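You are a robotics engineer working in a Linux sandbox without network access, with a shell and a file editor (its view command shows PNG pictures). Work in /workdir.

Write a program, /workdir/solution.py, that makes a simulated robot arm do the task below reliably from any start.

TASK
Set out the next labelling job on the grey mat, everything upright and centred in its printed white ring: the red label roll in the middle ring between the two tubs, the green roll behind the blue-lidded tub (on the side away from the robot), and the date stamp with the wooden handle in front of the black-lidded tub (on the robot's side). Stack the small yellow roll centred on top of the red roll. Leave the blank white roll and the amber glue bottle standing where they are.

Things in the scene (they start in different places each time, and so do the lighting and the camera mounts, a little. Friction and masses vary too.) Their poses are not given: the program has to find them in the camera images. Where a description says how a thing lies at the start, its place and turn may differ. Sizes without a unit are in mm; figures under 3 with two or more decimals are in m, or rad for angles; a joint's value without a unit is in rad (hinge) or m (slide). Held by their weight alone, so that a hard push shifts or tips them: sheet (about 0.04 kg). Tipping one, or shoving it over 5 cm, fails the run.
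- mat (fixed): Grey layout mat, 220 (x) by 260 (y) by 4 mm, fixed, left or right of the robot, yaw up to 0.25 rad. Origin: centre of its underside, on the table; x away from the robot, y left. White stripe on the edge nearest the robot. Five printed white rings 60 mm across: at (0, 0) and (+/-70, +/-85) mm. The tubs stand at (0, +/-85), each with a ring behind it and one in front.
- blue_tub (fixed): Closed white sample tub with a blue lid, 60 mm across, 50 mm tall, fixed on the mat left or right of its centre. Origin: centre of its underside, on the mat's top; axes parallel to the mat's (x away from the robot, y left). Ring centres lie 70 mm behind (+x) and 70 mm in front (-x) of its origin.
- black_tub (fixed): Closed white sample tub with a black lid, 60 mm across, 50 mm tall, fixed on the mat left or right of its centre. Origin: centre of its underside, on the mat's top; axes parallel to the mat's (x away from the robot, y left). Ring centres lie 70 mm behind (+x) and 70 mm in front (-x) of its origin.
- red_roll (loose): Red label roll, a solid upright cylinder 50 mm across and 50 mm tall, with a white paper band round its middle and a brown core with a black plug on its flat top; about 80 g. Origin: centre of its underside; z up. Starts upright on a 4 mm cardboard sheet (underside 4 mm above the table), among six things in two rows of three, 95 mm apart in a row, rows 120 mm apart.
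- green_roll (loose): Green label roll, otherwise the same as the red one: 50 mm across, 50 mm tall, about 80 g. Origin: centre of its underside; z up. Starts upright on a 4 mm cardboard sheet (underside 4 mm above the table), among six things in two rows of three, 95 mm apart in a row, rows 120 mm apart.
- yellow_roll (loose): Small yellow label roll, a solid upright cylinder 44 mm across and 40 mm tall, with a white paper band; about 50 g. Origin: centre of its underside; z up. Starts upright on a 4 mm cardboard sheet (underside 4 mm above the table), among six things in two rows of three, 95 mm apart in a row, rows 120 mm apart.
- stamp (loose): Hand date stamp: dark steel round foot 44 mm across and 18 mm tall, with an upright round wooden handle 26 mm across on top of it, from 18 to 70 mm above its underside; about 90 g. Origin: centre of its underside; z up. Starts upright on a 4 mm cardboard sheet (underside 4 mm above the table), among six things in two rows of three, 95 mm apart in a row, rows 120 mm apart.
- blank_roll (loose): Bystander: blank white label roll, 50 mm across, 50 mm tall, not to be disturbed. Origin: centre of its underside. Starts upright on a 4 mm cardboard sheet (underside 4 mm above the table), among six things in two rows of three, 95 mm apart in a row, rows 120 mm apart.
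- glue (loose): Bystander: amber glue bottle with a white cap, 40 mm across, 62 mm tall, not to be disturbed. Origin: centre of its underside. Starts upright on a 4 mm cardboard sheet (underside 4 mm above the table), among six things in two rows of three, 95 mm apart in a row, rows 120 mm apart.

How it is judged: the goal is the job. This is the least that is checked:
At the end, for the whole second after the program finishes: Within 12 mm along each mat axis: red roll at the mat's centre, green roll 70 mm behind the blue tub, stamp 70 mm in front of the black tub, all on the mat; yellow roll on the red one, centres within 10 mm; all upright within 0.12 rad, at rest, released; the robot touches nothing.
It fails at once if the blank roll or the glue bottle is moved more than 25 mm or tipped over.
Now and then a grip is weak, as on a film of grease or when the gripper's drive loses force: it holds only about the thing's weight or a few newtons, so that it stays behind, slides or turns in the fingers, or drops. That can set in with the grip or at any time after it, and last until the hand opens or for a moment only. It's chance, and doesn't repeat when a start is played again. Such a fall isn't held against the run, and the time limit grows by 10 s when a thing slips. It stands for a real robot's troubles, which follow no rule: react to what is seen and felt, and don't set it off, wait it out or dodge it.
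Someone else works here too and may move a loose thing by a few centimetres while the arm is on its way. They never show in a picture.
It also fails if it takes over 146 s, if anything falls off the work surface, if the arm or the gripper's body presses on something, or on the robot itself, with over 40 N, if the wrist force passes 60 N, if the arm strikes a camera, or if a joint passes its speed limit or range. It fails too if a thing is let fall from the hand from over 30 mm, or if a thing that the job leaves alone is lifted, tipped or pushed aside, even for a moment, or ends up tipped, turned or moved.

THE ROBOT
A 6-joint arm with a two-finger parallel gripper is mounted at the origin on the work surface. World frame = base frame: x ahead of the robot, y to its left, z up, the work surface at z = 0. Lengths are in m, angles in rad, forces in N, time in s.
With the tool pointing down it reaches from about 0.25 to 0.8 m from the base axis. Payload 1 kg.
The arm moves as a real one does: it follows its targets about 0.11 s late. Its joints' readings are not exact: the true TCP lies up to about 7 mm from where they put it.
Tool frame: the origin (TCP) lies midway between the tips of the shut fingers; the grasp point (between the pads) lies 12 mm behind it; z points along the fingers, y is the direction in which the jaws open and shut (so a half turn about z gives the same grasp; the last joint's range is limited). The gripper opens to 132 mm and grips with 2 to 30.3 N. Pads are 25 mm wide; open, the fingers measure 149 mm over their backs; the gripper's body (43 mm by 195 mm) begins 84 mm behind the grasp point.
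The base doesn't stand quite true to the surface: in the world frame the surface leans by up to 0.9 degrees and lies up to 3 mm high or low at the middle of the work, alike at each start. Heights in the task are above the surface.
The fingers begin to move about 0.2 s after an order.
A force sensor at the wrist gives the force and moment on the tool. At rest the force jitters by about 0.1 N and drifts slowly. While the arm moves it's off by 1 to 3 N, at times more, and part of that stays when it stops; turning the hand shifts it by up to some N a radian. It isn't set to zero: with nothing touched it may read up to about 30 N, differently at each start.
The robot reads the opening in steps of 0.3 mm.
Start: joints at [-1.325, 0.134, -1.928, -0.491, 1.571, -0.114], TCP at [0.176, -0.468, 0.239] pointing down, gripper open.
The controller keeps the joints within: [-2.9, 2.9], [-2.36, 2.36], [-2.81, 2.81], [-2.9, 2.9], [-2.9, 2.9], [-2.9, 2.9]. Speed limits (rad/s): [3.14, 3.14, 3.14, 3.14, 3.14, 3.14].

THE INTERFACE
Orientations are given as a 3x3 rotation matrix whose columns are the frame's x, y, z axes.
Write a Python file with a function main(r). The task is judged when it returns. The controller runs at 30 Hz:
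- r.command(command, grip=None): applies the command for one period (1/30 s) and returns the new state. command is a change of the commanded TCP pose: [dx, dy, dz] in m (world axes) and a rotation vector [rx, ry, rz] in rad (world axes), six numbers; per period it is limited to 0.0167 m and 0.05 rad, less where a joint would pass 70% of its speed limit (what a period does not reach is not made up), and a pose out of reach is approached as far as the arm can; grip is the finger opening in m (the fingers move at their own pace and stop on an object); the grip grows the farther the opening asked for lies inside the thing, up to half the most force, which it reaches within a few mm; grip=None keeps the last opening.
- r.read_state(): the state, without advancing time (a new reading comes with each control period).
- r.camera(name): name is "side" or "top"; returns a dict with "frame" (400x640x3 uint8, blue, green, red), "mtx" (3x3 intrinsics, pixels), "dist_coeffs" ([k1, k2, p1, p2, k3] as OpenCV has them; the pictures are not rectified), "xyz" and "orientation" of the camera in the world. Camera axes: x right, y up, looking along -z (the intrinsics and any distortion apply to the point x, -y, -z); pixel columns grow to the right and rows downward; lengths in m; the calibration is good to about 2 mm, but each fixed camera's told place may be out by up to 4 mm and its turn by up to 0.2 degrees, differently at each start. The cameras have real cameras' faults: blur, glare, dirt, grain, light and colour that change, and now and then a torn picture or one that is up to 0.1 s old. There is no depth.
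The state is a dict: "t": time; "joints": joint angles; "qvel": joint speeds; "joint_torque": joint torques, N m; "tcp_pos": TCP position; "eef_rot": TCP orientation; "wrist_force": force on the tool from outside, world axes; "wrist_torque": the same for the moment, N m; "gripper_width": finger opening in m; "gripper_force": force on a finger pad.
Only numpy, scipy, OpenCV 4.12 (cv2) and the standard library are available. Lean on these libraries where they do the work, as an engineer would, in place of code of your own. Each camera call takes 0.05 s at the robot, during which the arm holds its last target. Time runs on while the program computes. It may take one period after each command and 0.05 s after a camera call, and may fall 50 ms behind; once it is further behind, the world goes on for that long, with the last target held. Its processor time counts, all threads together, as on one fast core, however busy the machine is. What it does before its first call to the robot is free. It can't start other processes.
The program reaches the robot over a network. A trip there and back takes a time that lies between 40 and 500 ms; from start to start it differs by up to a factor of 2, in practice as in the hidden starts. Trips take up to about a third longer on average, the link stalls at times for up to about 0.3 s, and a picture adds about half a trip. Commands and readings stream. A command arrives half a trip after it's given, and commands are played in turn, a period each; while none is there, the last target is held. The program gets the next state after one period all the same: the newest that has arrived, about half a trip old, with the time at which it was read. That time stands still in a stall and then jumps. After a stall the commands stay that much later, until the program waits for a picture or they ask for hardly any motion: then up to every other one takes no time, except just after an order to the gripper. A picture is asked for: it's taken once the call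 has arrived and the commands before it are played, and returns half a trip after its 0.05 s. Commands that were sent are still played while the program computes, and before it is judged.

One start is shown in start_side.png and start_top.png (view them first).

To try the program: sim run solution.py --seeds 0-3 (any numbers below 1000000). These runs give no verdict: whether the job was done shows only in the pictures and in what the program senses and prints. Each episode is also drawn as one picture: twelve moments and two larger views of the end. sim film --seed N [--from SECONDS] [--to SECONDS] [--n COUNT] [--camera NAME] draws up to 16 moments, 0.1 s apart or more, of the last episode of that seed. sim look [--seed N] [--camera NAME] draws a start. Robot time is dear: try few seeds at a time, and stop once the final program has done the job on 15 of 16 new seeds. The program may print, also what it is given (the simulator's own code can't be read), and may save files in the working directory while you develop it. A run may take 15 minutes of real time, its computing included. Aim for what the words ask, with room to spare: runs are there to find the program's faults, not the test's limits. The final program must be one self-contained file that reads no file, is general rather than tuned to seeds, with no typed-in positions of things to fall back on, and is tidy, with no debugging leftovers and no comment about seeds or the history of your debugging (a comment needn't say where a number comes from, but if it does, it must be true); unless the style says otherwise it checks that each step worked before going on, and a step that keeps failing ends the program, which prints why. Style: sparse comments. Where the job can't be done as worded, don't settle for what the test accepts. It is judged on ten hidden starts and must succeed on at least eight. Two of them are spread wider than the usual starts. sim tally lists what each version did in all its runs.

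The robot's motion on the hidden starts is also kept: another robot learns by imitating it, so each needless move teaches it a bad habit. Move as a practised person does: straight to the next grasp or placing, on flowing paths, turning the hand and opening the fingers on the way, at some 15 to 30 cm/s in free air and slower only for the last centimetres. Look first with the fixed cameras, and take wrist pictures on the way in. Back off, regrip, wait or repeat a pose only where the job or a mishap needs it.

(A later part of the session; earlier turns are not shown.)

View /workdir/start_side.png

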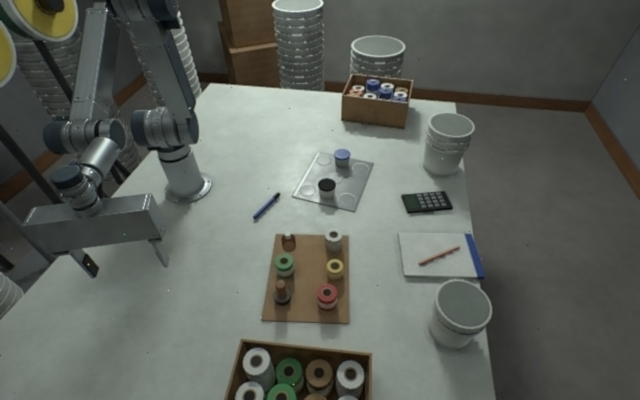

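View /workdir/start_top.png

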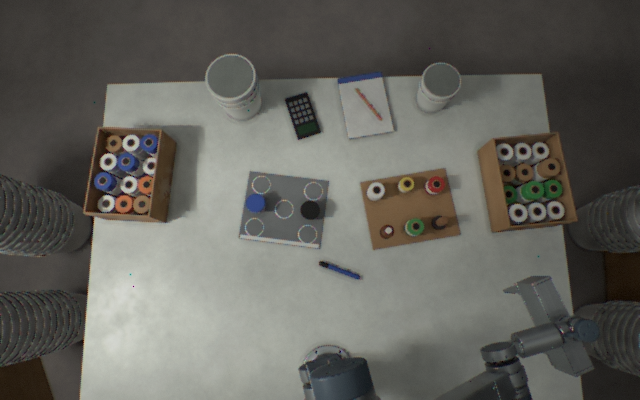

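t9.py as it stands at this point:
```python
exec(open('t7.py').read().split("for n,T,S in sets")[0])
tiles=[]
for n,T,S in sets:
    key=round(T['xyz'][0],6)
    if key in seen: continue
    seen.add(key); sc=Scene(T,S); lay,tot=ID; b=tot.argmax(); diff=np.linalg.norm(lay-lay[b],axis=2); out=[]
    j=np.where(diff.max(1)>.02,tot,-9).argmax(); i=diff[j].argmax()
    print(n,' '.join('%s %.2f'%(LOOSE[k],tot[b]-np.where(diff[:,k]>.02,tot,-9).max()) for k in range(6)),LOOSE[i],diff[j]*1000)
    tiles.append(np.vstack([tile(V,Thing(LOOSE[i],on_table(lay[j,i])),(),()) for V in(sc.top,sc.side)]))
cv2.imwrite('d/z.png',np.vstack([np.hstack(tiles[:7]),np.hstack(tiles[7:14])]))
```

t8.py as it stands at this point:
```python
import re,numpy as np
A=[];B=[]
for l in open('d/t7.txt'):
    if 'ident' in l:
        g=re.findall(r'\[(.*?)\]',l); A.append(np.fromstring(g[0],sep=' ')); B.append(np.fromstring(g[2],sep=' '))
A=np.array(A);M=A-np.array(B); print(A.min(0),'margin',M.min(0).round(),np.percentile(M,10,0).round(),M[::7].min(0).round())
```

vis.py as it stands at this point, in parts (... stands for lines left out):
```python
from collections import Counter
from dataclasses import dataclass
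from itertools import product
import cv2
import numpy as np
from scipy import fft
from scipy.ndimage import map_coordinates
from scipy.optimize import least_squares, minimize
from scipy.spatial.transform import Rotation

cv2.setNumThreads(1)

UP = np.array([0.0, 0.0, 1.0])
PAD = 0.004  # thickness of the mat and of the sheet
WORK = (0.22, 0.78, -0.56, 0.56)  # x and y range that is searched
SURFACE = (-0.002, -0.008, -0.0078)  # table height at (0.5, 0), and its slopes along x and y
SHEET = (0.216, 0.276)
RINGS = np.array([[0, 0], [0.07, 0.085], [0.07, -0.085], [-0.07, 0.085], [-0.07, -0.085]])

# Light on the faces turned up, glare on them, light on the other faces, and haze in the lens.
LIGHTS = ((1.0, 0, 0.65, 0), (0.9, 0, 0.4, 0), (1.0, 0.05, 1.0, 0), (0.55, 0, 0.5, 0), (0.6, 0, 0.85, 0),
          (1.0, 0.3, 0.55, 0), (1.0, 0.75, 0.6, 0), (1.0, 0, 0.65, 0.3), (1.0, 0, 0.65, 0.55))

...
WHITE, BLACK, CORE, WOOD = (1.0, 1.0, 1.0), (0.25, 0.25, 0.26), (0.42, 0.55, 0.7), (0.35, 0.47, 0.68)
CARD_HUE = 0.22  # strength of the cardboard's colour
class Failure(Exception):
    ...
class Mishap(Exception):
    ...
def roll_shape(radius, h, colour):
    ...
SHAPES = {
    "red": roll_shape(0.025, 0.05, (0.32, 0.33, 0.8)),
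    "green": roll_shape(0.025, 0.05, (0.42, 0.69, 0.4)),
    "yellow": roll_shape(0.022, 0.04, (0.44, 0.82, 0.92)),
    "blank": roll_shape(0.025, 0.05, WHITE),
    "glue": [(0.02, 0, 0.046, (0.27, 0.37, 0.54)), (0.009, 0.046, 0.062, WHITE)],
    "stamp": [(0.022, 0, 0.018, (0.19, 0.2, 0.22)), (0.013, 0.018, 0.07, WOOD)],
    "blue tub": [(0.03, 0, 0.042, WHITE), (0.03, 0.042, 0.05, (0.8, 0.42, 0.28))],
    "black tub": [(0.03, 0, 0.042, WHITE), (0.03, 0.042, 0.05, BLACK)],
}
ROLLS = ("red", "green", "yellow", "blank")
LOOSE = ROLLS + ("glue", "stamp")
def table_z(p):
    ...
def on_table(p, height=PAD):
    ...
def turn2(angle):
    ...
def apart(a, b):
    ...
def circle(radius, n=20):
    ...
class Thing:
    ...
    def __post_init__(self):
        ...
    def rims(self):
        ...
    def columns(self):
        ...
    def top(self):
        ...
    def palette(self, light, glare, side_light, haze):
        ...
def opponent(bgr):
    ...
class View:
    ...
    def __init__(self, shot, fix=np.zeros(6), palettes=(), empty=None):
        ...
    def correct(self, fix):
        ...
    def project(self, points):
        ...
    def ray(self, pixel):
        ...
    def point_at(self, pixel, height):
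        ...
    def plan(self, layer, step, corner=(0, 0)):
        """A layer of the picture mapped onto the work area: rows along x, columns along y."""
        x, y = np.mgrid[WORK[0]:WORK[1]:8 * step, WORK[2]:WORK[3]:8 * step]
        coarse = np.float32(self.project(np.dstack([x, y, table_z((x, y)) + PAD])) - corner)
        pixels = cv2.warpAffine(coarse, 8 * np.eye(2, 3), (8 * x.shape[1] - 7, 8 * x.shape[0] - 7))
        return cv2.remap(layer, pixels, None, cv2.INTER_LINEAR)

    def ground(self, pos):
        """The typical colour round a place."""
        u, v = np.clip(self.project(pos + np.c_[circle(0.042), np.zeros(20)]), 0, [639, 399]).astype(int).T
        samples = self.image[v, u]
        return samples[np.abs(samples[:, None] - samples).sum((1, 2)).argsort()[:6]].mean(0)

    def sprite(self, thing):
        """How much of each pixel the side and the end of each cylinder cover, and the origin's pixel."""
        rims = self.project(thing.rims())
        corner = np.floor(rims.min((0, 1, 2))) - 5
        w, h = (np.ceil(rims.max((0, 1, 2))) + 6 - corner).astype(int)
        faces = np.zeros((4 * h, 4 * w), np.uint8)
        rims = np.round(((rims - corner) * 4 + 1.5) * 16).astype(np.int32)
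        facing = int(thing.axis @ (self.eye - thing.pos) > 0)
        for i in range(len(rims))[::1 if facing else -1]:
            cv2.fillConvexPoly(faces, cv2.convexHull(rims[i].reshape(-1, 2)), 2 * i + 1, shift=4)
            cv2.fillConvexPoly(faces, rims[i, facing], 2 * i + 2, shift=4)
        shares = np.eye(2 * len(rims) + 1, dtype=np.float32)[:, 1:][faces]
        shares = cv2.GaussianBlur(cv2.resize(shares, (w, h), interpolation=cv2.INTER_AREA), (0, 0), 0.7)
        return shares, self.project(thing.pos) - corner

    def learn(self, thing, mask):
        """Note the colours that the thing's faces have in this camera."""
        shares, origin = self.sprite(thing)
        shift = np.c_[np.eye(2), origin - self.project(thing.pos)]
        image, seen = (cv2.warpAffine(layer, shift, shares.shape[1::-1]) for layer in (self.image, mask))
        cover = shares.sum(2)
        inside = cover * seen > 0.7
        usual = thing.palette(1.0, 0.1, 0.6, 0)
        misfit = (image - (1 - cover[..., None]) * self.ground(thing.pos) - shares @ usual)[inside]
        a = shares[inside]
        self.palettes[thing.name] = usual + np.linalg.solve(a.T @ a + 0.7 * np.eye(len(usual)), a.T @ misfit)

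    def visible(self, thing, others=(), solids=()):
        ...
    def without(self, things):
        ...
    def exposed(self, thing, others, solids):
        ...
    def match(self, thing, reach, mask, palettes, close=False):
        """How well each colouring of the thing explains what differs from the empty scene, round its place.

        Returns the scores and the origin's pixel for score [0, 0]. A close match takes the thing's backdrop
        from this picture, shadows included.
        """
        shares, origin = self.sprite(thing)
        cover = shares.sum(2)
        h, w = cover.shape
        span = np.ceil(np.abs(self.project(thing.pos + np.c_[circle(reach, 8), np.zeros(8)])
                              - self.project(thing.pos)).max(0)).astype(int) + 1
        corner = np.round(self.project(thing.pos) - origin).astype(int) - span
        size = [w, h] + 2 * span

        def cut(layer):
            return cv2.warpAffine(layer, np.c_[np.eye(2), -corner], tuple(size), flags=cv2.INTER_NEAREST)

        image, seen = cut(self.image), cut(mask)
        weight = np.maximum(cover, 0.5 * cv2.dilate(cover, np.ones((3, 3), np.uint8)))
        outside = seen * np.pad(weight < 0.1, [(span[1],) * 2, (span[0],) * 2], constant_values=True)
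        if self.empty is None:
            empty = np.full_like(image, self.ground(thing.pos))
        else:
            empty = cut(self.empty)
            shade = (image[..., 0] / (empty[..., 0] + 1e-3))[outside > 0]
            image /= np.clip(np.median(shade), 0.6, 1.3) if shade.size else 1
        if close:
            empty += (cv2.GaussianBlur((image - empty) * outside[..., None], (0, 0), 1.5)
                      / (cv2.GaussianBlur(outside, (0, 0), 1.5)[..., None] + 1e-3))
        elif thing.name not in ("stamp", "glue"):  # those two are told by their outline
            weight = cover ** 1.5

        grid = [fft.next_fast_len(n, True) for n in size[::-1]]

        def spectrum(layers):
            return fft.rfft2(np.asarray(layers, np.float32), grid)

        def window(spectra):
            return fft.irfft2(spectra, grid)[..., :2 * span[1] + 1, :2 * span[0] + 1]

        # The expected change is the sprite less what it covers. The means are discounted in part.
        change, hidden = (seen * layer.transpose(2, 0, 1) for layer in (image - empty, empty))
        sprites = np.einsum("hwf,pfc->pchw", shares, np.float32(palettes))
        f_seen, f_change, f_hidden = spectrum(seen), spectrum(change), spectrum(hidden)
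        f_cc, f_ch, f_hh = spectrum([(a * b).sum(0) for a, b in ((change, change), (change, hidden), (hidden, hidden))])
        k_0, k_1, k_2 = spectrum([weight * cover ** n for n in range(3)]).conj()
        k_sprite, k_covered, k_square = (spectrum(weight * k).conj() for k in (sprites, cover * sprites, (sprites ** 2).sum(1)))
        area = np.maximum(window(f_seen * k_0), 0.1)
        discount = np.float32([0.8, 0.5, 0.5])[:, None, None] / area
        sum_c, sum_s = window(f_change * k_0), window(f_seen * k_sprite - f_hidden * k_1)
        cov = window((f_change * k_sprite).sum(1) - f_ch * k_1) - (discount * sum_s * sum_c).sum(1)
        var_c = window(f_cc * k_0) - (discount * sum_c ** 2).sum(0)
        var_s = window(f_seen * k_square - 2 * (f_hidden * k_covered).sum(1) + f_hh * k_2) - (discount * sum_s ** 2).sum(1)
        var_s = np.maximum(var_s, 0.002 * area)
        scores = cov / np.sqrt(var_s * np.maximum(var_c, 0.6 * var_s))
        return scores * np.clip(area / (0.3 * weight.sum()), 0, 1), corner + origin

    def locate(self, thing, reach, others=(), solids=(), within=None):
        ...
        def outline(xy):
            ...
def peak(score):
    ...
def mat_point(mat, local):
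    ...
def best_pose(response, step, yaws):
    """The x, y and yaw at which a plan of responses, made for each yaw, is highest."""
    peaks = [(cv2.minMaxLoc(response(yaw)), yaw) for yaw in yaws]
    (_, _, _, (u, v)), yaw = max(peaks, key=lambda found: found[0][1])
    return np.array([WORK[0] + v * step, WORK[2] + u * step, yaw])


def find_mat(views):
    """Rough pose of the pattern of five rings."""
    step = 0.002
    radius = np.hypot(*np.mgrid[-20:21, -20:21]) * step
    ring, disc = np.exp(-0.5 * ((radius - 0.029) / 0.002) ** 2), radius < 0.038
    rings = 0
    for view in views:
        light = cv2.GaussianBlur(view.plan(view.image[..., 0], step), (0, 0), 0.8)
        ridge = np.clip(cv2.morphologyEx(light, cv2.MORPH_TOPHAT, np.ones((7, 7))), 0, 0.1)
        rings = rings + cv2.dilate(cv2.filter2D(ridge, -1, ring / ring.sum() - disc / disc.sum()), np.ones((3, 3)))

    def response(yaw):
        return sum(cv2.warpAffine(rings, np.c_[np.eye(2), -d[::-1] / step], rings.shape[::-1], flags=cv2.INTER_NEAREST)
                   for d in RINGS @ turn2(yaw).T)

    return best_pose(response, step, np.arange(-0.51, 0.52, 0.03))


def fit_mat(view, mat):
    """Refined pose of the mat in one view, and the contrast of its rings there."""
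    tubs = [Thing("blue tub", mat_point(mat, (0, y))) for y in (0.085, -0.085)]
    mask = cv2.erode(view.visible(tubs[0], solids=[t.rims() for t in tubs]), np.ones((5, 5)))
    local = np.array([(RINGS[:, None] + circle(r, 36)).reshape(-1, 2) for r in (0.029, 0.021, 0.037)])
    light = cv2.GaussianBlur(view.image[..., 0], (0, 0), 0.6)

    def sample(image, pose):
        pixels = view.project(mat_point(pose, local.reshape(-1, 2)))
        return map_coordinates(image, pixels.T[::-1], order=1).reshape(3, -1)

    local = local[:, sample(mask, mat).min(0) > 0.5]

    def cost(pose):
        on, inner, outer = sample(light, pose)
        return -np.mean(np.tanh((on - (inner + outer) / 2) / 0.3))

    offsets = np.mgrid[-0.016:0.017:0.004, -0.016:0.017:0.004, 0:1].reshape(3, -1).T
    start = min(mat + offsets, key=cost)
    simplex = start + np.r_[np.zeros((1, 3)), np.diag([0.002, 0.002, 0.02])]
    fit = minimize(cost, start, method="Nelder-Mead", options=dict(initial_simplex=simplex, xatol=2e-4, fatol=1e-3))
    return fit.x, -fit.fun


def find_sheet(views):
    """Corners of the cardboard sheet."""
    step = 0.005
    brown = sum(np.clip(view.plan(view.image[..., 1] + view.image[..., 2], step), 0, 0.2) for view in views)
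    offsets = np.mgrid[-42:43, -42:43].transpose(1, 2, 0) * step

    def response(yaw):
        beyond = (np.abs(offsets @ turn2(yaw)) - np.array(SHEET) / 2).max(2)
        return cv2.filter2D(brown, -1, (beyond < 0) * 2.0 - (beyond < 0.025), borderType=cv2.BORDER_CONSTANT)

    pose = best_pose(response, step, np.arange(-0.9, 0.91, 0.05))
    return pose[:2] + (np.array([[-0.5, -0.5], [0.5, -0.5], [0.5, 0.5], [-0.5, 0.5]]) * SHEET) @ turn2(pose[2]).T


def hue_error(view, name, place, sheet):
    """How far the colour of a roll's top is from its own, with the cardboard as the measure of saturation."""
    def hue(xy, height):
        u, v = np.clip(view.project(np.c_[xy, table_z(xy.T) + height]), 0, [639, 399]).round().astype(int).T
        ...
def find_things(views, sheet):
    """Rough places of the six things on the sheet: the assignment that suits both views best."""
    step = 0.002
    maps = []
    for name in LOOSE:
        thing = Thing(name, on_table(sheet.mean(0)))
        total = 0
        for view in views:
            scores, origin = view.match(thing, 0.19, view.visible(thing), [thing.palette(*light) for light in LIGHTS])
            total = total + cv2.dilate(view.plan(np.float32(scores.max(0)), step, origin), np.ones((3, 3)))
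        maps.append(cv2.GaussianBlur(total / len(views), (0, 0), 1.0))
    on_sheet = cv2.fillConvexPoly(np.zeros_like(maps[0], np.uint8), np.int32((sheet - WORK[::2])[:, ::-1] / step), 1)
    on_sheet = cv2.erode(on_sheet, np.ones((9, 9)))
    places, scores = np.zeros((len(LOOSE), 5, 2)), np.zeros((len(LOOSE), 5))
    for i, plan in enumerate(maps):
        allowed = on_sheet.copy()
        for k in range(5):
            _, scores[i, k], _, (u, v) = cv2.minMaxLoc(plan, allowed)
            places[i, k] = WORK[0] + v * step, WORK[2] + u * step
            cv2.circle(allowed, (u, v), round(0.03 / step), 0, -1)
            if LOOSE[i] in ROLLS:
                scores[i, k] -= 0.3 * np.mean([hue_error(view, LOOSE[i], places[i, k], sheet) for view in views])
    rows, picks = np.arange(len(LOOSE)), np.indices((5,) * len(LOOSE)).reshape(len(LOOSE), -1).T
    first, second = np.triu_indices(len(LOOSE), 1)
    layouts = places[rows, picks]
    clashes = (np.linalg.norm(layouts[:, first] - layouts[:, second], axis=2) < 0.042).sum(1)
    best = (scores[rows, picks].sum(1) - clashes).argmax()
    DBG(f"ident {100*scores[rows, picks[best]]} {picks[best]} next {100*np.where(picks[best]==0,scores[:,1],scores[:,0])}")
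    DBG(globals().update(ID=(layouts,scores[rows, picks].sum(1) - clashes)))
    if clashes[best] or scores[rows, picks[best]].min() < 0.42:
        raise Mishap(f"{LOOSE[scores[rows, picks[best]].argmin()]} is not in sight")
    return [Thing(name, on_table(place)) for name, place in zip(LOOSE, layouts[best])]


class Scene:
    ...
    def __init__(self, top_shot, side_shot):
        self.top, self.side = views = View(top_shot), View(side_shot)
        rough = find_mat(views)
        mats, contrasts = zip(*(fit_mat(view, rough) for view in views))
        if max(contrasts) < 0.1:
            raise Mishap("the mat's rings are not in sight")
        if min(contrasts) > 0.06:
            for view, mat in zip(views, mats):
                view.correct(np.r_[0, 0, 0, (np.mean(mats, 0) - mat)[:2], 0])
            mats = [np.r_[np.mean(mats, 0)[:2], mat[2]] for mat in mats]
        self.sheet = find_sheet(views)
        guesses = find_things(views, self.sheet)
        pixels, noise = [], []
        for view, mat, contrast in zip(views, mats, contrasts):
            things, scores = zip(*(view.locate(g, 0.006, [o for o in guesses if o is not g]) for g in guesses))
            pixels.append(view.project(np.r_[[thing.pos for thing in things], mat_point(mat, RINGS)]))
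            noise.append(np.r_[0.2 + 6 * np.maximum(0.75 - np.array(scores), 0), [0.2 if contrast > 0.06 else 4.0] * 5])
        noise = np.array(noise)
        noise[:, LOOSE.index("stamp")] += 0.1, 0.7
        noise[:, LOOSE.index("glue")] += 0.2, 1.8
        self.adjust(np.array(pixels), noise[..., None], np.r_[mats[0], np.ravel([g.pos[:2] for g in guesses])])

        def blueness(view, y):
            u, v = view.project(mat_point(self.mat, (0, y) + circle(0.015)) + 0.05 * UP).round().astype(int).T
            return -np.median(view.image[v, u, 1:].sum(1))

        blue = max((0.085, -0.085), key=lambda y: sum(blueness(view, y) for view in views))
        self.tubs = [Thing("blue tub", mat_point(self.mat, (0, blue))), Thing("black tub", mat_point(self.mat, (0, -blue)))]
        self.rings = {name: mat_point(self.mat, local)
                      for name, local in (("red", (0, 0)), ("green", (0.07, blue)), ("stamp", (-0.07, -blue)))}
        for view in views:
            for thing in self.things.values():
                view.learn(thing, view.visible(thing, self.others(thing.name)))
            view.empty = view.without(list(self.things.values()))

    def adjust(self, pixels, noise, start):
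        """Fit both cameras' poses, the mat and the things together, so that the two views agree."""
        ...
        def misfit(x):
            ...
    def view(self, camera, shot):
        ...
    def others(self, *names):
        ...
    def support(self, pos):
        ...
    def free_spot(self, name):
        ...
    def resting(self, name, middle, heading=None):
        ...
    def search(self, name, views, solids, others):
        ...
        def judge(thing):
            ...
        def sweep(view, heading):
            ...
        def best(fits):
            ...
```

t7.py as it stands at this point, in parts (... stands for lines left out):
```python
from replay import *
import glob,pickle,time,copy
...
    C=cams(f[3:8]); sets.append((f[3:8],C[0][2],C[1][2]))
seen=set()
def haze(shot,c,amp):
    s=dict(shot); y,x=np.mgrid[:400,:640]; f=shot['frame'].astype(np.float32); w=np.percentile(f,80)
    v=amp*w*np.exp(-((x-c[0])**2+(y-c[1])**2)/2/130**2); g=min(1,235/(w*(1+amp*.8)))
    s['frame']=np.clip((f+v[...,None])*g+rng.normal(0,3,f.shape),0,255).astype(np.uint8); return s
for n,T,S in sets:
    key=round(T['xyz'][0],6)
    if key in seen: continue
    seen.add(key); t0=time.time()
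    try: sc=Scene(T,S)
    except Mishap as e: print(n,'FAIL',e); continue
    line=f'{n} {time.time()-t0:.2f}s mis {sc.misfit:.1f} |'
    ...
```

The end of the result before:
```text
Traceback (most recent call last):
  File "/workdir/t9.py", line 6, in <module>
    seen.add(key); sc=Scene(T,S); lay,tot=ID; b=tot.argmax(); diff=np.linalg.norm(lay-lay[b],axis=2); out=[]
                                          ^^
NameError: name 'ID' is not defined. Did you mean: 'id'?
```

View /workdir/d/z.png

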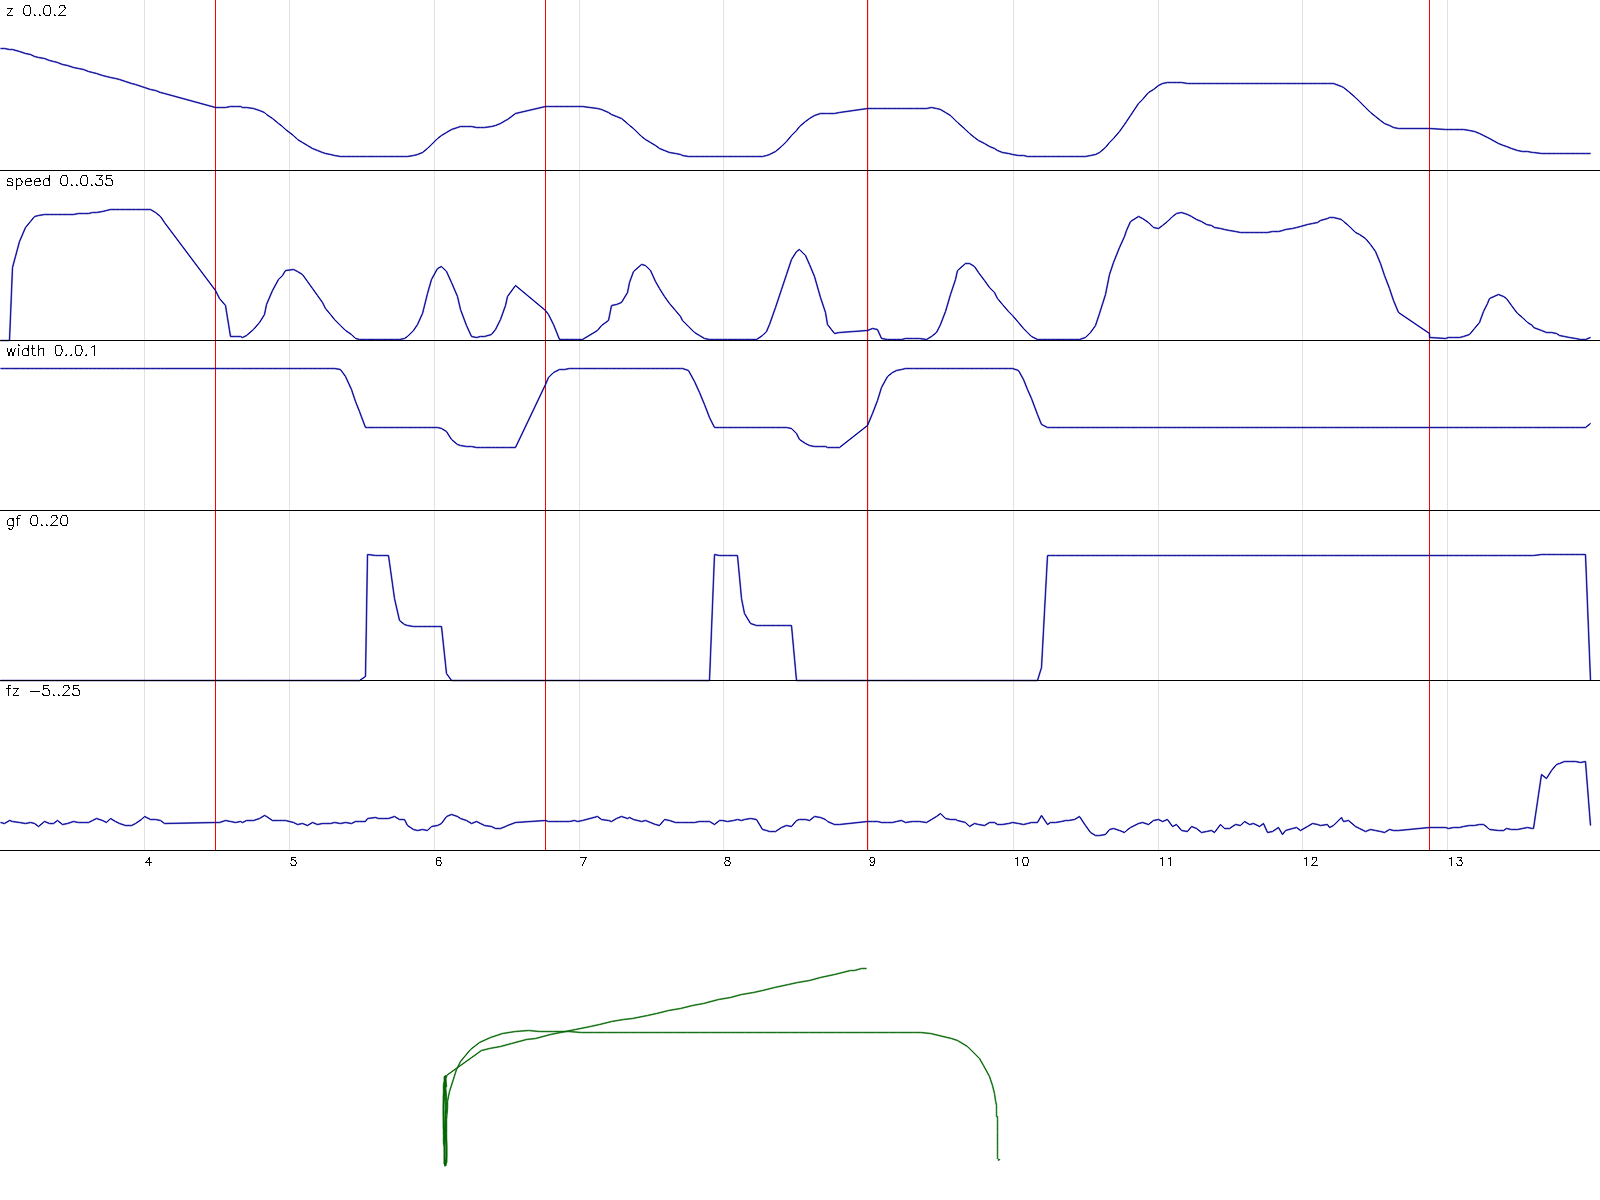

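```bash
cd /workdir; sed -i 's/lay,tot=ID/lay,tot=sys.modules["replay"].ID/' t9.py; python3 t9.py
```

View /workdir/d/z.png

```text
p0 red 0.29 green 0.35 yellow 0.24 blank 0.25 glue 0.20 stamp 0.09 stamp [  0.    0.    0.    0.    0.  234.3]
p1 red 0.66 green 0.23 yellow 0.28 blank 0.52 glue 0.44 stamp 0.35 green [ 0.  30.5  0.   0.   0.   0. ]
p2 red 0.14 green 0.33 yellow 0.25 blank 0.22 glue 0.32 stamp 0.29 red [77.9  0.   0.   0.   0.   0. ]
p3 red 0.30 green 0.27 yellow 0.20 blank 0.22 glue 0.27 stamp 0.28 yellow [  0.    0.  234.6   0.    0.    0. ]
p4 red 0.29 green 0.28 yellow 0.24 blank 0.20 glue 0.27 stamp 0.30 blank [ 0.   0.   0.  48.8  0.   0. ]
p5 red 0.27 green 0.25 yellow 0.15 blank 0.21 glue 0.37 stamp 0.43 yellow [  0.    0.  175.9   0.    0.    0. ]
p6 red 0.20 green 0.34 yellow 0.21 blank 0.27 glue 0.32 stamp 0.62 red [85.3  0.   0.   0.   0.   0. ]
p7 red 0.30 green 0.35 yellow 0.25 blank 0.24 glue 0.17 stamp 0.22 glue [ 0.   0.   0.   0.  39.4  0. ]
p8 red 0.36 green 0.29 yellow 0.12 blank 0.17 glue 0.27 stamp 0.33 yellow [ 0.   0.  44.7  0.   0.   0. ]
p9 red 0.28 green 0.28 yellow 0.18 blank 0.45 glue 0.13 stamp 0.11 stamp [ 0.   0.   0.   0.   0.  30.5]
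24248 red 0.54 green 0.40 yellow 0.38 blank 0.27 glue 0.49 stamp 0.16 stamp [ 0.  0.  0.  0.  0. 31.]
61352 red 0.25 green 0.35 yellow 0.31 blank 0.21 glue 0.22 stamp 0.26 blank [  0.    0.    0.  234.5   0.    0. ]
84885 red 0.41 green 0.27 yellow 0.35 blank 0.34 glue 0.32 stamp 0.33 green [ 0.  41.2  0.   0.   0.   0. ]
98853 red 0.32 green 0.32 yellow 0.25 blank 0.32 glue 0.21 stamp 0.53 glue [ 0.  0.  0.  0. 40.  0.]
```

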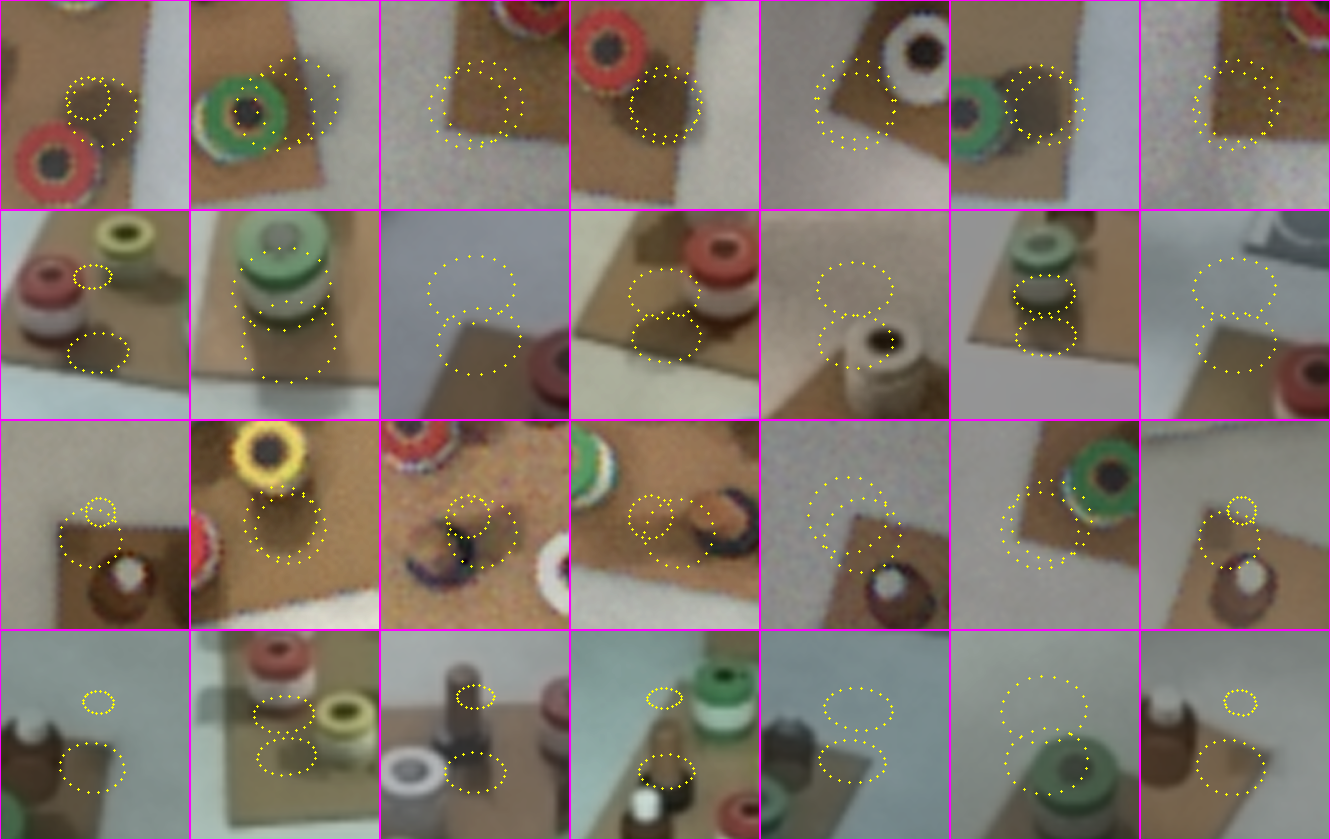

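```bash
cd /workdir; python3 - <<'E'
s=open('vis.py').read()
s=s.replace("        guesses = find_things(views, self.sheet)\n","""        for view in views:
            view.empty = view.bare(self.sheet)
        guesses = find_things(views, self.sheet)
""")
a=s.index("    def ground("); b=s.index("    def sprite(")
s=s[:a]+'''    def bare(self, sheet):
        """A plain picture of the empty sheet on the table."""
        outline = np.int32(16 * self.project(np.array([on_table(corner) for corner in sheet])))
        inside = cv2.fillConvexPoly(np.zeros(self.image.shape[:2], np.uint8), outline, 1, shift=4)
        around = cv2.dilate(inside, np.ones((21, 21), np.uint8)) - inside
        card, table = (np.median(self.image[mask > 0], 0) for mask in (inside, around))
        return cv2.GaussianBlur(np.where(inside[..., None], card, table), (0, 0), 1.2)

'''+s[b:]
s=s.replace('''        if self.empty is None:
            empty = np.full_like(image, self.ground(thing.pos))
        else:
            empty = cut(self.empty)
            shade = (image[..., 0] / (empty[..., 0] + 1e-3))[outside > 0]
            image /= np.clip(np.median(shade), 0.6, 1.3) if shade.size else 1
''','''        shade = (image[..., 0] / (empty[..., 0] + 1e-3))[outside > 0]
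        image /= np.clip(np.median(shade), 0.6, 1.3) if shade.size else 1
''').replace("image, seen = cut(self.image), cut(mask)","image, empty, seen = cut(self.image), cut(self.empty), cut(mask)")
s=s.replace("image, seen = (cv2.warpAffine(layer, shift, shares.shape[1::-1]) for layer in (self.image, mask))","image, empty, seen = (cv2.warpAffine(layer, shift, shares.shape[1::-1]) for layer in (self.image, self.empty, mask))").replace("* self.ground(thing.pos) -","* empty -")
s=s.replace("""            for thing in self.things.values():
                view.learn(thing, view.visible(thing, self.others(thing.name)))
            view.empty = view.without(list(self.things.values()))
""","""            view.empty = view.without(list(self.things.values()))
            for thing in self.things.values():
                view.learn(thing, view.visible(thing, self.others(thing.name)))
""")
s=s.replace("""    clashes = (np.linalg.norm(layouts[:, first] - layouts[:, second], axis=2) < 0.042).sum(1)
""","""    spacing = np.linalg.norm(layouts[:, first] - layouts[:, second], axis=2)
    clashes = np.interp(spacing, (0.04, 0.045, 0.065), (1, 0.15, 0)).sum(1)
""").replace("if clashes[best] or","if clashes[best] > 0.5 or")
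open('vis.py','w').write(s)
E
python3 t9.py;  V=1 python3 t7.py > d/t7.txt; grep -v "^   \." d/t7.txt ; python3 t8.py
```

```text
p0 red 0.31 green 0.30 yellow 0.44 blank 0.24 glue 0.50 stamp 0.32 blank [ 0.   0.   0.  36.8  0.   0. ]
p1 red 0.86 green 0.25 yellow 0.59 blank 0.55 glue 0.62 stamp 0.39 green [ 0.  30.5  0.   0.   0.   0. ]
p2 red 0.80 green 0.42 yellow 0.61 blank 0.60 glue 0.47 stamp 0.25 stamp [ 0.   0.   0.   0.   0.  31.1]
p3 red 0.30 green 0.40 yellow 0.28 blank 0.42 glue 0.45 stamp 0.46 yellow [ 0.   0.  38.2  0.   0.   0. ]
p4 red 0.85 green 0.54 yellow 0.79 blank 0.32 glue 0.55 stamp 0.55 blank [ 0.   0.   0.  41.2  0.   0. ]
p5 red 0.16 green 0.19 yellow 0.07 blank 0.02 glue 0.25 stamp 0.20 blank [ 0.   0.   0.  94.5  0.   0. ]
p6 red 0.38 green 0.55 yellow 0.83 blank 0.49 glue 0.63 stamp 0.63 red [123.5   0.    0.    0.    0.    0. ]
p7 red 0.46 green 0.57 yellow 0.51 blank 0.25 glue 0.49 stamp 0.20 stamp [ 0.   0.   0.   0.   0.  30.5]
p8 red 0.39 green 0.68 yellow 0.17 blank 0.49 glue 0.68 stamp 0.30 yellow [ 0.   0.  44.7  0.   0.   0. ]
p9 red 0.54 green 0.30 yellow 0.32 blank 0.49 glue 0.41 stamp 0.17 stamp [ 0.   0.   0.   0.   0.  30.5]
24248 red 0.66 green 0.24 yellow 0.51 blank 0.20 glue 0.51 stamp 0.73 blank [ 0.   0.   0.  42.8  0.   0. ]
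61352 red 0.40 green 0.34 yellow 0.56 blank 0.30 glue 0.72 stamp 0.23 stamp [ 0.   0.   0.   0.   0.  36.2]
84885 red 0.75 green 0.38 yellow 0.59 blank 0.49 glue 0.59 stamp 0.31 stamp [  0.    0.    0.    0.    0.  263.1]
98853 red 0.42 green 0.38 yellow 0.32 blank 0.33 glue 0.49 stamp 0.58 yellow [  0.    0.  168.1   0.    0.    0. ]
p0 0.55s mis 2.3 | 0 a1.1 m2 1/0 | 1 a0.8 m1 0/0 | 0 a1.1 m2 1/0 | 1 a1.0 m2 0/0 | 2 a0.9 m1 1/0 | 2 a1.0 m1 1/0 |
p1 0.71s mis 1.0 | 0 a1.4 m1 2/0 | 1 a1.0 m1 0/0 | 0 a0.8 m1 1/0 | 1 a0.7 m1 1/0 | 2 a1.3 yellow is not in sight | 2 a1.2 m1 1/1 |
p2 0.70s mis 1.0 | 0 a0.7 m1 2/0 | 1 a0.9 m1 1/0 | 0 a0.9 m1 2/0 | 1 a1.2 m1 1/0 | 2 a1.3 m1 3/0 | 2 a1.5 m1 2/0 |
p3 0.57s mis 1.2 | 0 a0.6 m1 1/0 | 1 a1.2 m1 0/0 | 0 a0.9 m1 1/0 | 1 a0.7 m1 0/0 | 2 a1.3 m2 2/0 | 2 a1.3 m1 1/0 |
p4 0.57s mis 2.4 | 0 a0.9 m2 1/0 | 1 a1.2 m2 1/0 | 0 a1.4 m2 0/0 | 1 a1.0 m2 1/0 | 2 a0.9 m2 1/1 | 2 a0.9 m2 1/0 |
p5 0.63s mis 2.0 | 0 a0.6 m2 60/0 |blank! 1 a1.4 m1 60/1 |blank! 0 a1.1 m3 137/0 |yellow!blank! 1 a1.2 m3 129/2 |yellow! 2 a0.6 m1 60/1 |blank! 2 a0.7 m4 125/2 |yellow!blank!
p6 0.69s mis 0.8 | 0 a0.9 m1 0/0 | 1 a1.1 m1 0/0 | 0 a1.4 m1 1/1 | 1 a0.7 m1 0/0 | 2 a1.3 m1 1/1 | 2 a1.3 m1 1/0 |
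p7 0.73s mis 1.2 | 0 a1.3 m1 2/0 | 1 a1.5 m1 1/0 | 0 a0.9 m1 3/0 | 1 a0.7 m1 0/0 | 2 a1.3 m1 2/0 | 2 a0.7 m1 2/0 |
p8 0.54s mis 1.2 | 0 a1.3 m1 1/0 | 1 a0.6 m1 0/0 | 0 a1.2 m1 1/0 | 1 a0.7 m1 0/0 | 2 a1.3 m1 1/0 | 2 a1.1 m0 1/0 |
p9 0.54s mis 1.7 | 0 a1.4 m2 2/0 | 1 a1.4 m2 1/1 | 0 a0.8 m2 1/0 | 1 a1.3 m2 1/1 | 2 a1.3 m1 1/1 | 2 a1.3 m2 1/1 |
24248 0.61s mis 2.9 | 0 a0.8 m3 1/0 | 1 a0.8 m3 0/0 | 0 a0.6 m2 3/0 | 1 a1.1 m2 1/1 | 2 a0.7 m2 2/1 | 2 a1.1 m2 2/1 |
61352 0.53s mis 1.0 | 0 a1.4 m1 2/0 | 1 a1.1 m2 1/1 | 0 a1.0 m1 1/0 | 1 a1.1 m1 0/0 | 2 a1.2 m1 1/0 | 2 a1.0 m2 1/0 |
84885 0.63s mis 1.5 | 0 a1.3 m2 1/0 | 1 a1.4 m1 3/1 | 0 a0.9 m2 1/0 | 1 a1.4 m1 1/0 | 2 a0.8 m1 1/0 | 2 a0.7 m1 1/0 |
98853 0.64s mis 1.0 | 0 a1.1 m1 2/0 | 1 a0.7 m1 1/0 | 0 a0.9 m1 2/0 | 1 a1.0 m1 1/0 | 2 a0.9 m1 2/0 | 2 a1.2 m1 1/0 |
[46.2 62.5 39.2 63.4 58.9 54.7] margin [  7.   9. -13.  -4.  -4.  -5.] [18. 18.  2. 17.  3.  8.] [12. 17.  3.  3.  3. -1.]
```

```bash
cd /workdir; cat > t10.py <<'E'
exec(open('t7.py').read().split("for n,T,S in sets")[0])
tiles=[]
for n,T,S in sets:
    key=round(T['xyz'][0],6)
    if key in seen: continue
    seen.add(key); sc=Scene(T,S); col=[]
    for V in(sc.top,sc.side):
        c=V.project(on_table(sc.sheet.mean(0))); M=np.c_[np.eye(2)*1.8,(60-c)*1.8]; im=cv2.warpAffine(V.shot['frame'],M,(216,216))
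        cv2.polylines(im,[np.int32(16*(V.project(np.array([on_table(p) for p in sc.sheet]))-c+60)*1.8)],True,(255,0,255),shift=4)
        for k,t in sc.things.items(): cv2.putText(im,k[:2],tuple(np.int32((V.project(t.pos)-c+60)*1.8)),0,.4,(255,255,0))
        col.append(im)
    tiles.append(np.vstack(col))
tiles=tiles[-14:]
cv2.imwrite('d/z.png',np.vstack([np.hstack(tiles[:7]),np.hstack(tiles[7:14])]))
E
python3 t10.py
```

View /workdir/d/z.png

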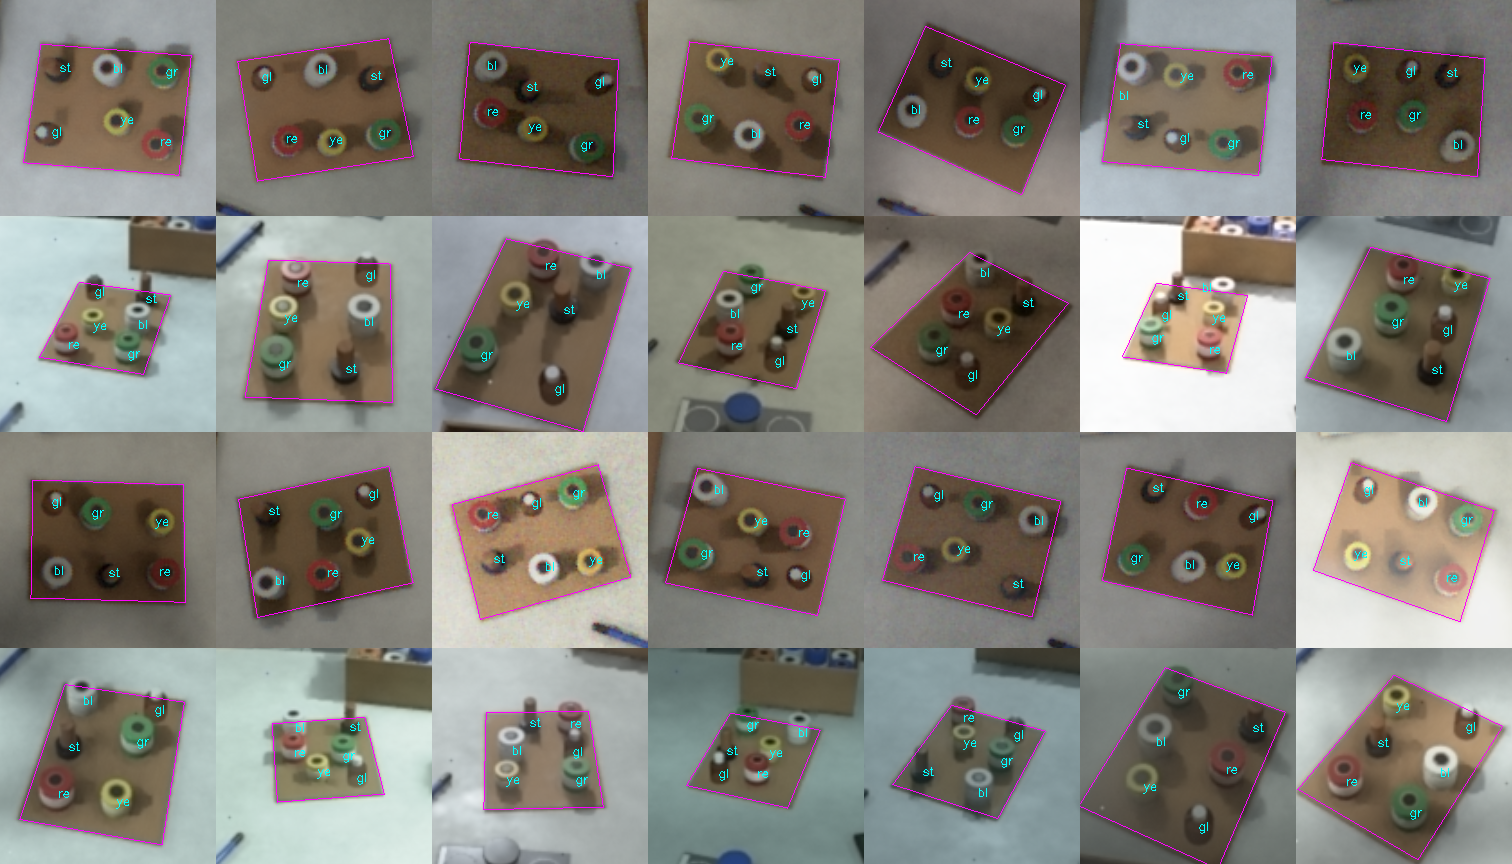

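```bash
cd /workdir; python3 - <<'E'
s=open('vis.py').read()
s=s.replace("""    pose = best_pose(response, step, np.arange(-0.9, 0.91, 0.05))
    return pose[:2] + (np.array([[-0.5, -0.5], [0.5, -0.5], [0.5, 0.5], [-0.5, 0.5]]) * SHEET) @ turn2(pose[2]).T
""","""    def corners(pose, margin=0.0):
        return pose[:2] + (np.array([[-1, -1], [1, -1], [1, 1], [-1, 1]]) * (np.array(SHEET) / 2 + margin)) @ turn2(pose[2]).T

    def along_edges(pose, margin):
        ends = corners(pose, margin)
        points = np.linspace(ends, np.roll(ends, 1, 0), 20).reshape(-1, 2)
        return map_coordinates(brown, (points - WORK[::2]).T / step, order=1).mean()

    start = best_pose(response, step, np.arange(-0.9, 0.91, 0.05))
    return corners(polish(lambda pose: sum(along_edges(pose, m) - along_edges(pose, -m) for m in (0.003, 0.008)), start).x)
""")
s=s.replace("""    start = min(mat + offsets, key=cost)
    simplex = start + np.r_[np.zeros((1, 3)), np.diag([0.002, 0.002, 0.02])]
    fit = minimize(cost, start, method="Nelder-Mead", options=dict(initial_simplex=simplex, xatol=2e-4, fatol=1e-3))
""","""    fit = polish(cost, min(mat + offsets, key=cost))
""")
s=s.replace("def find_mat(",'''def polish(cost, pose):
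    simplex = pose + np.r_[np.zeros((1, 3)), np.diag([0.003, 0.003, 0.02])]
    return minimize(cost, pose, method="Nelder-Mead", options=dict(initial_simplex=simplex, xatol=2e-4, fatol=1e-3))


def find_mat(''')
s=s.replace("""        for view in views:
            scores, origin = view.match(""","""        for view, trust in zip(views, (0.65, 0.35)):
            scores, origin = view.match(""").replace("total + cv2.dilate(view.plan","total + trust * cv2.dilate(view.plan").replace("total / len(views)","total").replace("np.ones((9, 9)))\n    places","np.ones((13, 13)))\n    places")
s=s.replace("SHEET = (0.216, 0.276)","SHEET = (0.22, 0.28)")
open('vis.py','w').write(s)
E
python3 t9.py;  V=1 python3 t7.py > d/t7.txt; grep -v "^   \." d/t7.txt ; python3 t8.py; python3 t10.py
```

View /workdir/d/z.png

```text
p0 red 0.36 green 0.33 yellow 0.44 blank 0.29 glue 0.51 stamp 0.35 blank [ 0.   0.   0.  39.6  0.   0. ]
p1 red 0.91 green 0.26 yellow 0.41 blank 0.57 glue 0.67 stamp 0.36 green [ 0.  30.5  0.   0.   0.   0. ]
p2 red 0.81 green 0.39 yellow 0.73 blank 0.58 glue 0.49 stamp 0.24 stamp [ 0.   0.   0.   0.   0.  31.1]
p3 red 0.28 green 0.46 yellow 0.25 blank 0.44 glue 0.47 stamp 0.44 yellow [ 0.   0.  39.7  0.   0.   0. ]
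p4 red 0.53 green 0.55 yellow 0.77 blank 0.44 glue 0.63 stamp 0.63 blank [ 0.   0.   0.  32.6  0.   0. ]
p5 red 0.19 green 0.25 yellow 0.16 blank 0.01 glue 0.36 stamp 0.30 blank [ 0.   0.   0.  47.2  0.   0. ]
p6 red 1.00 green 0.61 yellow 0.91 blank 0.52 glue 0.64 stamp 0.64 blank [ 0.   0.   0.  34.9  0.   0. ]
p7 red 0.41 green 0.63 yellow 0.61 blank 0.37 glue 0.68 stamp 0.16 stamp [ 0.   0.   0.   0.   0.  30.5]
p8 red 0.43 green 0.49 yellow 0.18 blank 0.38 glue 0.84 stamp 0.38 yellow [ 0.   0.  44.7  0.   0.   0. ]
p9 red 0.34 green 0.31 yellow 0.44 blank 0.55 glue 0.49 stamp 0.15 stamp [ 0.   0.   0.   0.   0.  31.3]
24248 red 0.69 green 0.27 yellow 0.59 blank 0.24 glue 0.50 stamp 0.18 stamp [ 0.   0.   0.   0.   0.  30.3]
61352 red 0.44 green 0.35 yellow 0.45 blank 0.57 glue 0.97 stamp 0.26 stamp [ 0.   0.   0.   0.   0.  30.3]
84885 red 0.77 green 0.40 yellow 0.50 blank 0.51 glue 0.60 stamp 0.38 stamp [ 0.   0.   0.   0.   0.  98.1]
98853 red 0.52 green 0.45 yellow 0.41 blank 0.36 glue 0.44 stamp 0.81 blank [ 0.   0.   0.  39.4  0.   0. ]
p0 0.62s mis 2.4 | 0 a1.1 m2 1/0 | 1 a0.8 m1 0/0 | 0 a1.1 m2 1/0 | 1 a1.0 m2 0/0 | 2 a0.9 m1 1/0 | 2 a1.0 m1 0/0 |
p1 0.64s mis 1.0 | 0 a1.4 m1 2/0 | 1 a1.0 m1 0/0 | 0 a0.8 m1 1/0 | 1 a0.7 m1 1/0 | 2 a1.3 yellow is not in sight | 2 a1.2 m1 1/1 |
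p2 0.72s mis 1.0 | 0 a0.7 m1 2/0 | 1 a0.9 m1 1/0 | 0 a0.9 m1 2/0 | 1 a1.2 m1 1/0 | 2 a1.3 m1 3/0 | 2 a1.5 m1 2/0 |
p3 0.61s mis 1.2 | 0 a0.6 m1 1/0 | 1 a1.2 m1 0/0 | 0 a0.9 m1 1/0 | 1 a0.7 m1 1/0 | 2 a1.3 m2 2/0 | 2 a1.3 m1 0/0 |
p4 0.64s mis 2.4 | 0 a0.9 m2 1/0 | 1 a1.2 m2 1/0 | 0 a1.4 m2 0/0 | 1 a1.0 m2 1/0 | 2 a0.9 m2 1/1 | 2 a0.9 m2 1/0 |
p5 0.56s mis 1.5 | 0 a0.6 m2 1/0 | 1 a1.4 m1 1/1 | 0 a1.1 m2 3/0 | 1 a1.2 m1 1/1 | 2 a0.6 m1 1/1 | 2 a0.7 m2 125/2 |yellow!blank!
p6 0.63s mis 0.8 | 0 a0.9 m1 1/0 | 1 a1.1 m1 0/0 | 0 a1.4 m1 1/1 | 1 a0.7 m1 0/0 | 2 a1.3 m1 1/1 | 2 a1.3 m1 1/0 |
p7 0.62s mis 1.2 | 0 a1.3 m1 2/0 | 1 a1.5 m3 3/0 | 0 a0.9 m1 3/0 | 1 a0.7 m1 2/0 | 2 a1.3 m1 2/0 | 2 a0.7 m1 2/0 |
p8 0.59s mis 1.1 | 0 a1.3 m1 2/0 | 1 a0.6 m1 0/0 | 0 a1.2 m1 2/0 | 1 a0.7 m1 0/0 | 2 a1.3 m1 1/0 | 2 a1.1 m0 2/0 |
p9 0.57s mis 1.7 | 0 a1.4 m2 2/0 | 1 a1.4 m2 1/1 | 0 a0.8 m2 1/0 | 1 a1.3 m2 1/1 | 2 a1.3 m1 1/1 | 2 a1.3 m2 1/1 |
24248 0.58s mis 2.7 | 0 a0.8 m3 1/0 | 1 a0.8 m3 0/0 | 0 a0.6 m2 3/0 | 1 a1.1 m2 1/1 | 2 a0.7 m2 2/0 | 2 a1.1 m2 2/1 |
61352 0.58s mis 1.0 | 0 a1.4 m1 2/0 | 1 a1.1 m2 1/1 | 0 a1.0 m1 1/0 | 1 a1.1 m1 0/0 | 2 a1.2 m1 1/0 | 2 a1.0 m1 1/0 |
84885 0.60s mis 1.5 | 0 a1.3 m2 1/0 | 1 a1.4 m1 3/1 | 0 a0.9 m2 1/0 | 1 a1.4 m1 1/0 | 2 a0.8 m2 1/0 | 2 a0.7 m1 1/0 |
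98853 0.63s mis 1.0 | 0 a1.1 m1 2/0 | 1 a0.7 m1 0/0 | 0 a0.9 m1 2/0 | 1 a1.0 m1 1/0 | 2 a0.9 m1 2/0 | 2 a1.2 m1 1/0 |
[48.1 63.7 41.9 67.1 59.4 48.1] margin [11. 11. -2. -1. -0. -2.] [22. 20.  8. 21.  9. 11.] [16. 20.  6.  1.  7. 10.]
```

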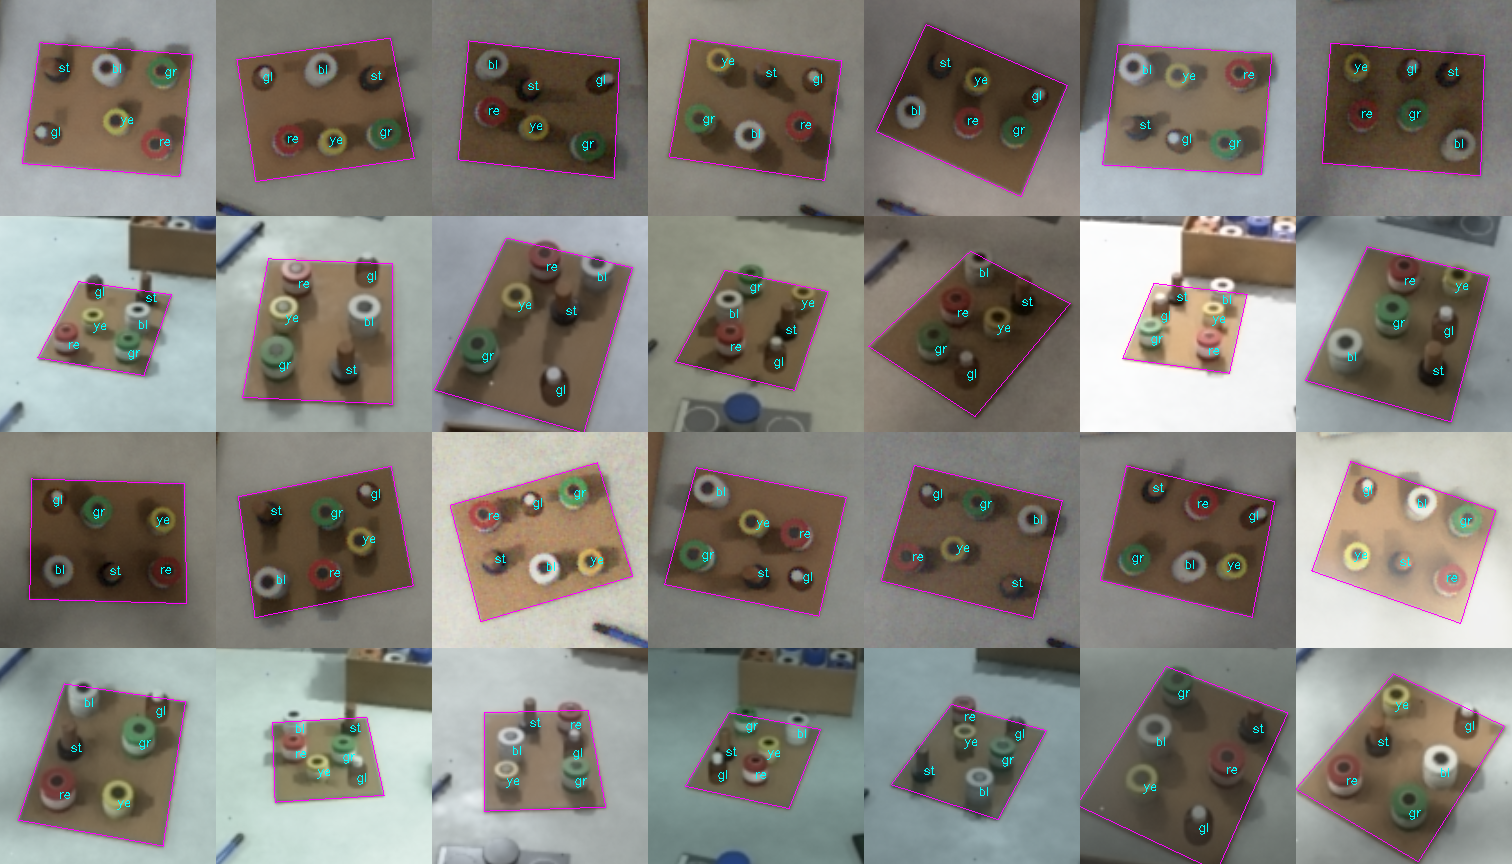

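```bash
cd /workdir; cat > t11.py <<'E'
exec(open('t7.py').read().split("for n,T,S in sets")[0])
n,T,S=sets[5]; sc=Scene(T,S); lay,tot=sys.modules["replay"].ID
for p in np.unique(lay[:,3],axis=0):
    for V in (sc.top,sc.side):
        V.empty=V.bare(sc.sheet); t=Thing('blank',on_table(p)); s,o=V.match(t,.006,V.visible(t),[t.palette(*l) for l in LIGHTS])
        t0=Thing('blank',on_table(sc.sheet.mean(0)));s2,o=V.match(t0,.19,V.visible(t),[t.palette(*l) for l in LIGHTS]); u,v=(V.project(t.pos)-o).round().astype(int)
        print(p*1000,s.max((1,2))*100,'%.2f'%s2[:,v-1:v+2,u-1:u+2].max(),'hue %.2f'%hue_error(V,'blank',p,sc.sheet))
E
python3 t11.py
```

```text
[460. 382.] [23.8 37.2 29.  69.5 74.  19.4  4.5 16.4  3.5] 0.76 hue 0.07
[460. 382.] [47.6 64.9  9.1 56.7 23.2 47.8 27.5 30.1 10.1] 0.59 hue 0.16
[510. 444.] [33.6 15.9 54.  51.5 58.2 13.2  6.8 42.7 51.1] 0.72 hue 0.02
[510. 444.] [ 31.6  13.   73.2  54.4  82.    1.4 -19.5  45.5  56.9] 0.87 hue 0.21
[540. 440.] [39.4 21.9 58.5 49.2 65.4 26.8 22.9 49.8 58. ] 0.69 hue 0.04
[540. 440.] [ 22.3  -7.7  66.8  41.4  75.3 -16.2 -33.7  34.1  43.6] 0.82 hue 0.14
[568. 408.] [91.1 85.3 72.1 39.4 28.6 92.2 82.6 90.4 82.2] 0.94 hue 0.06
[568. 408.] [29.1 16.1 24.9 14.9 29.5 32.8 37.8 27.2 22.7] 0.55 hue 0.06
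[606. 436.] [31.3 12.4 55.6 34.9 59.3 24.5 24.6 43.4 52.5] 0.78 hue 0.05
[606. 436.] [35.  24.8 66.1 57.5 75.1 13.9 -4.1 44.6 51.5] 0.82 hue 0.23
```

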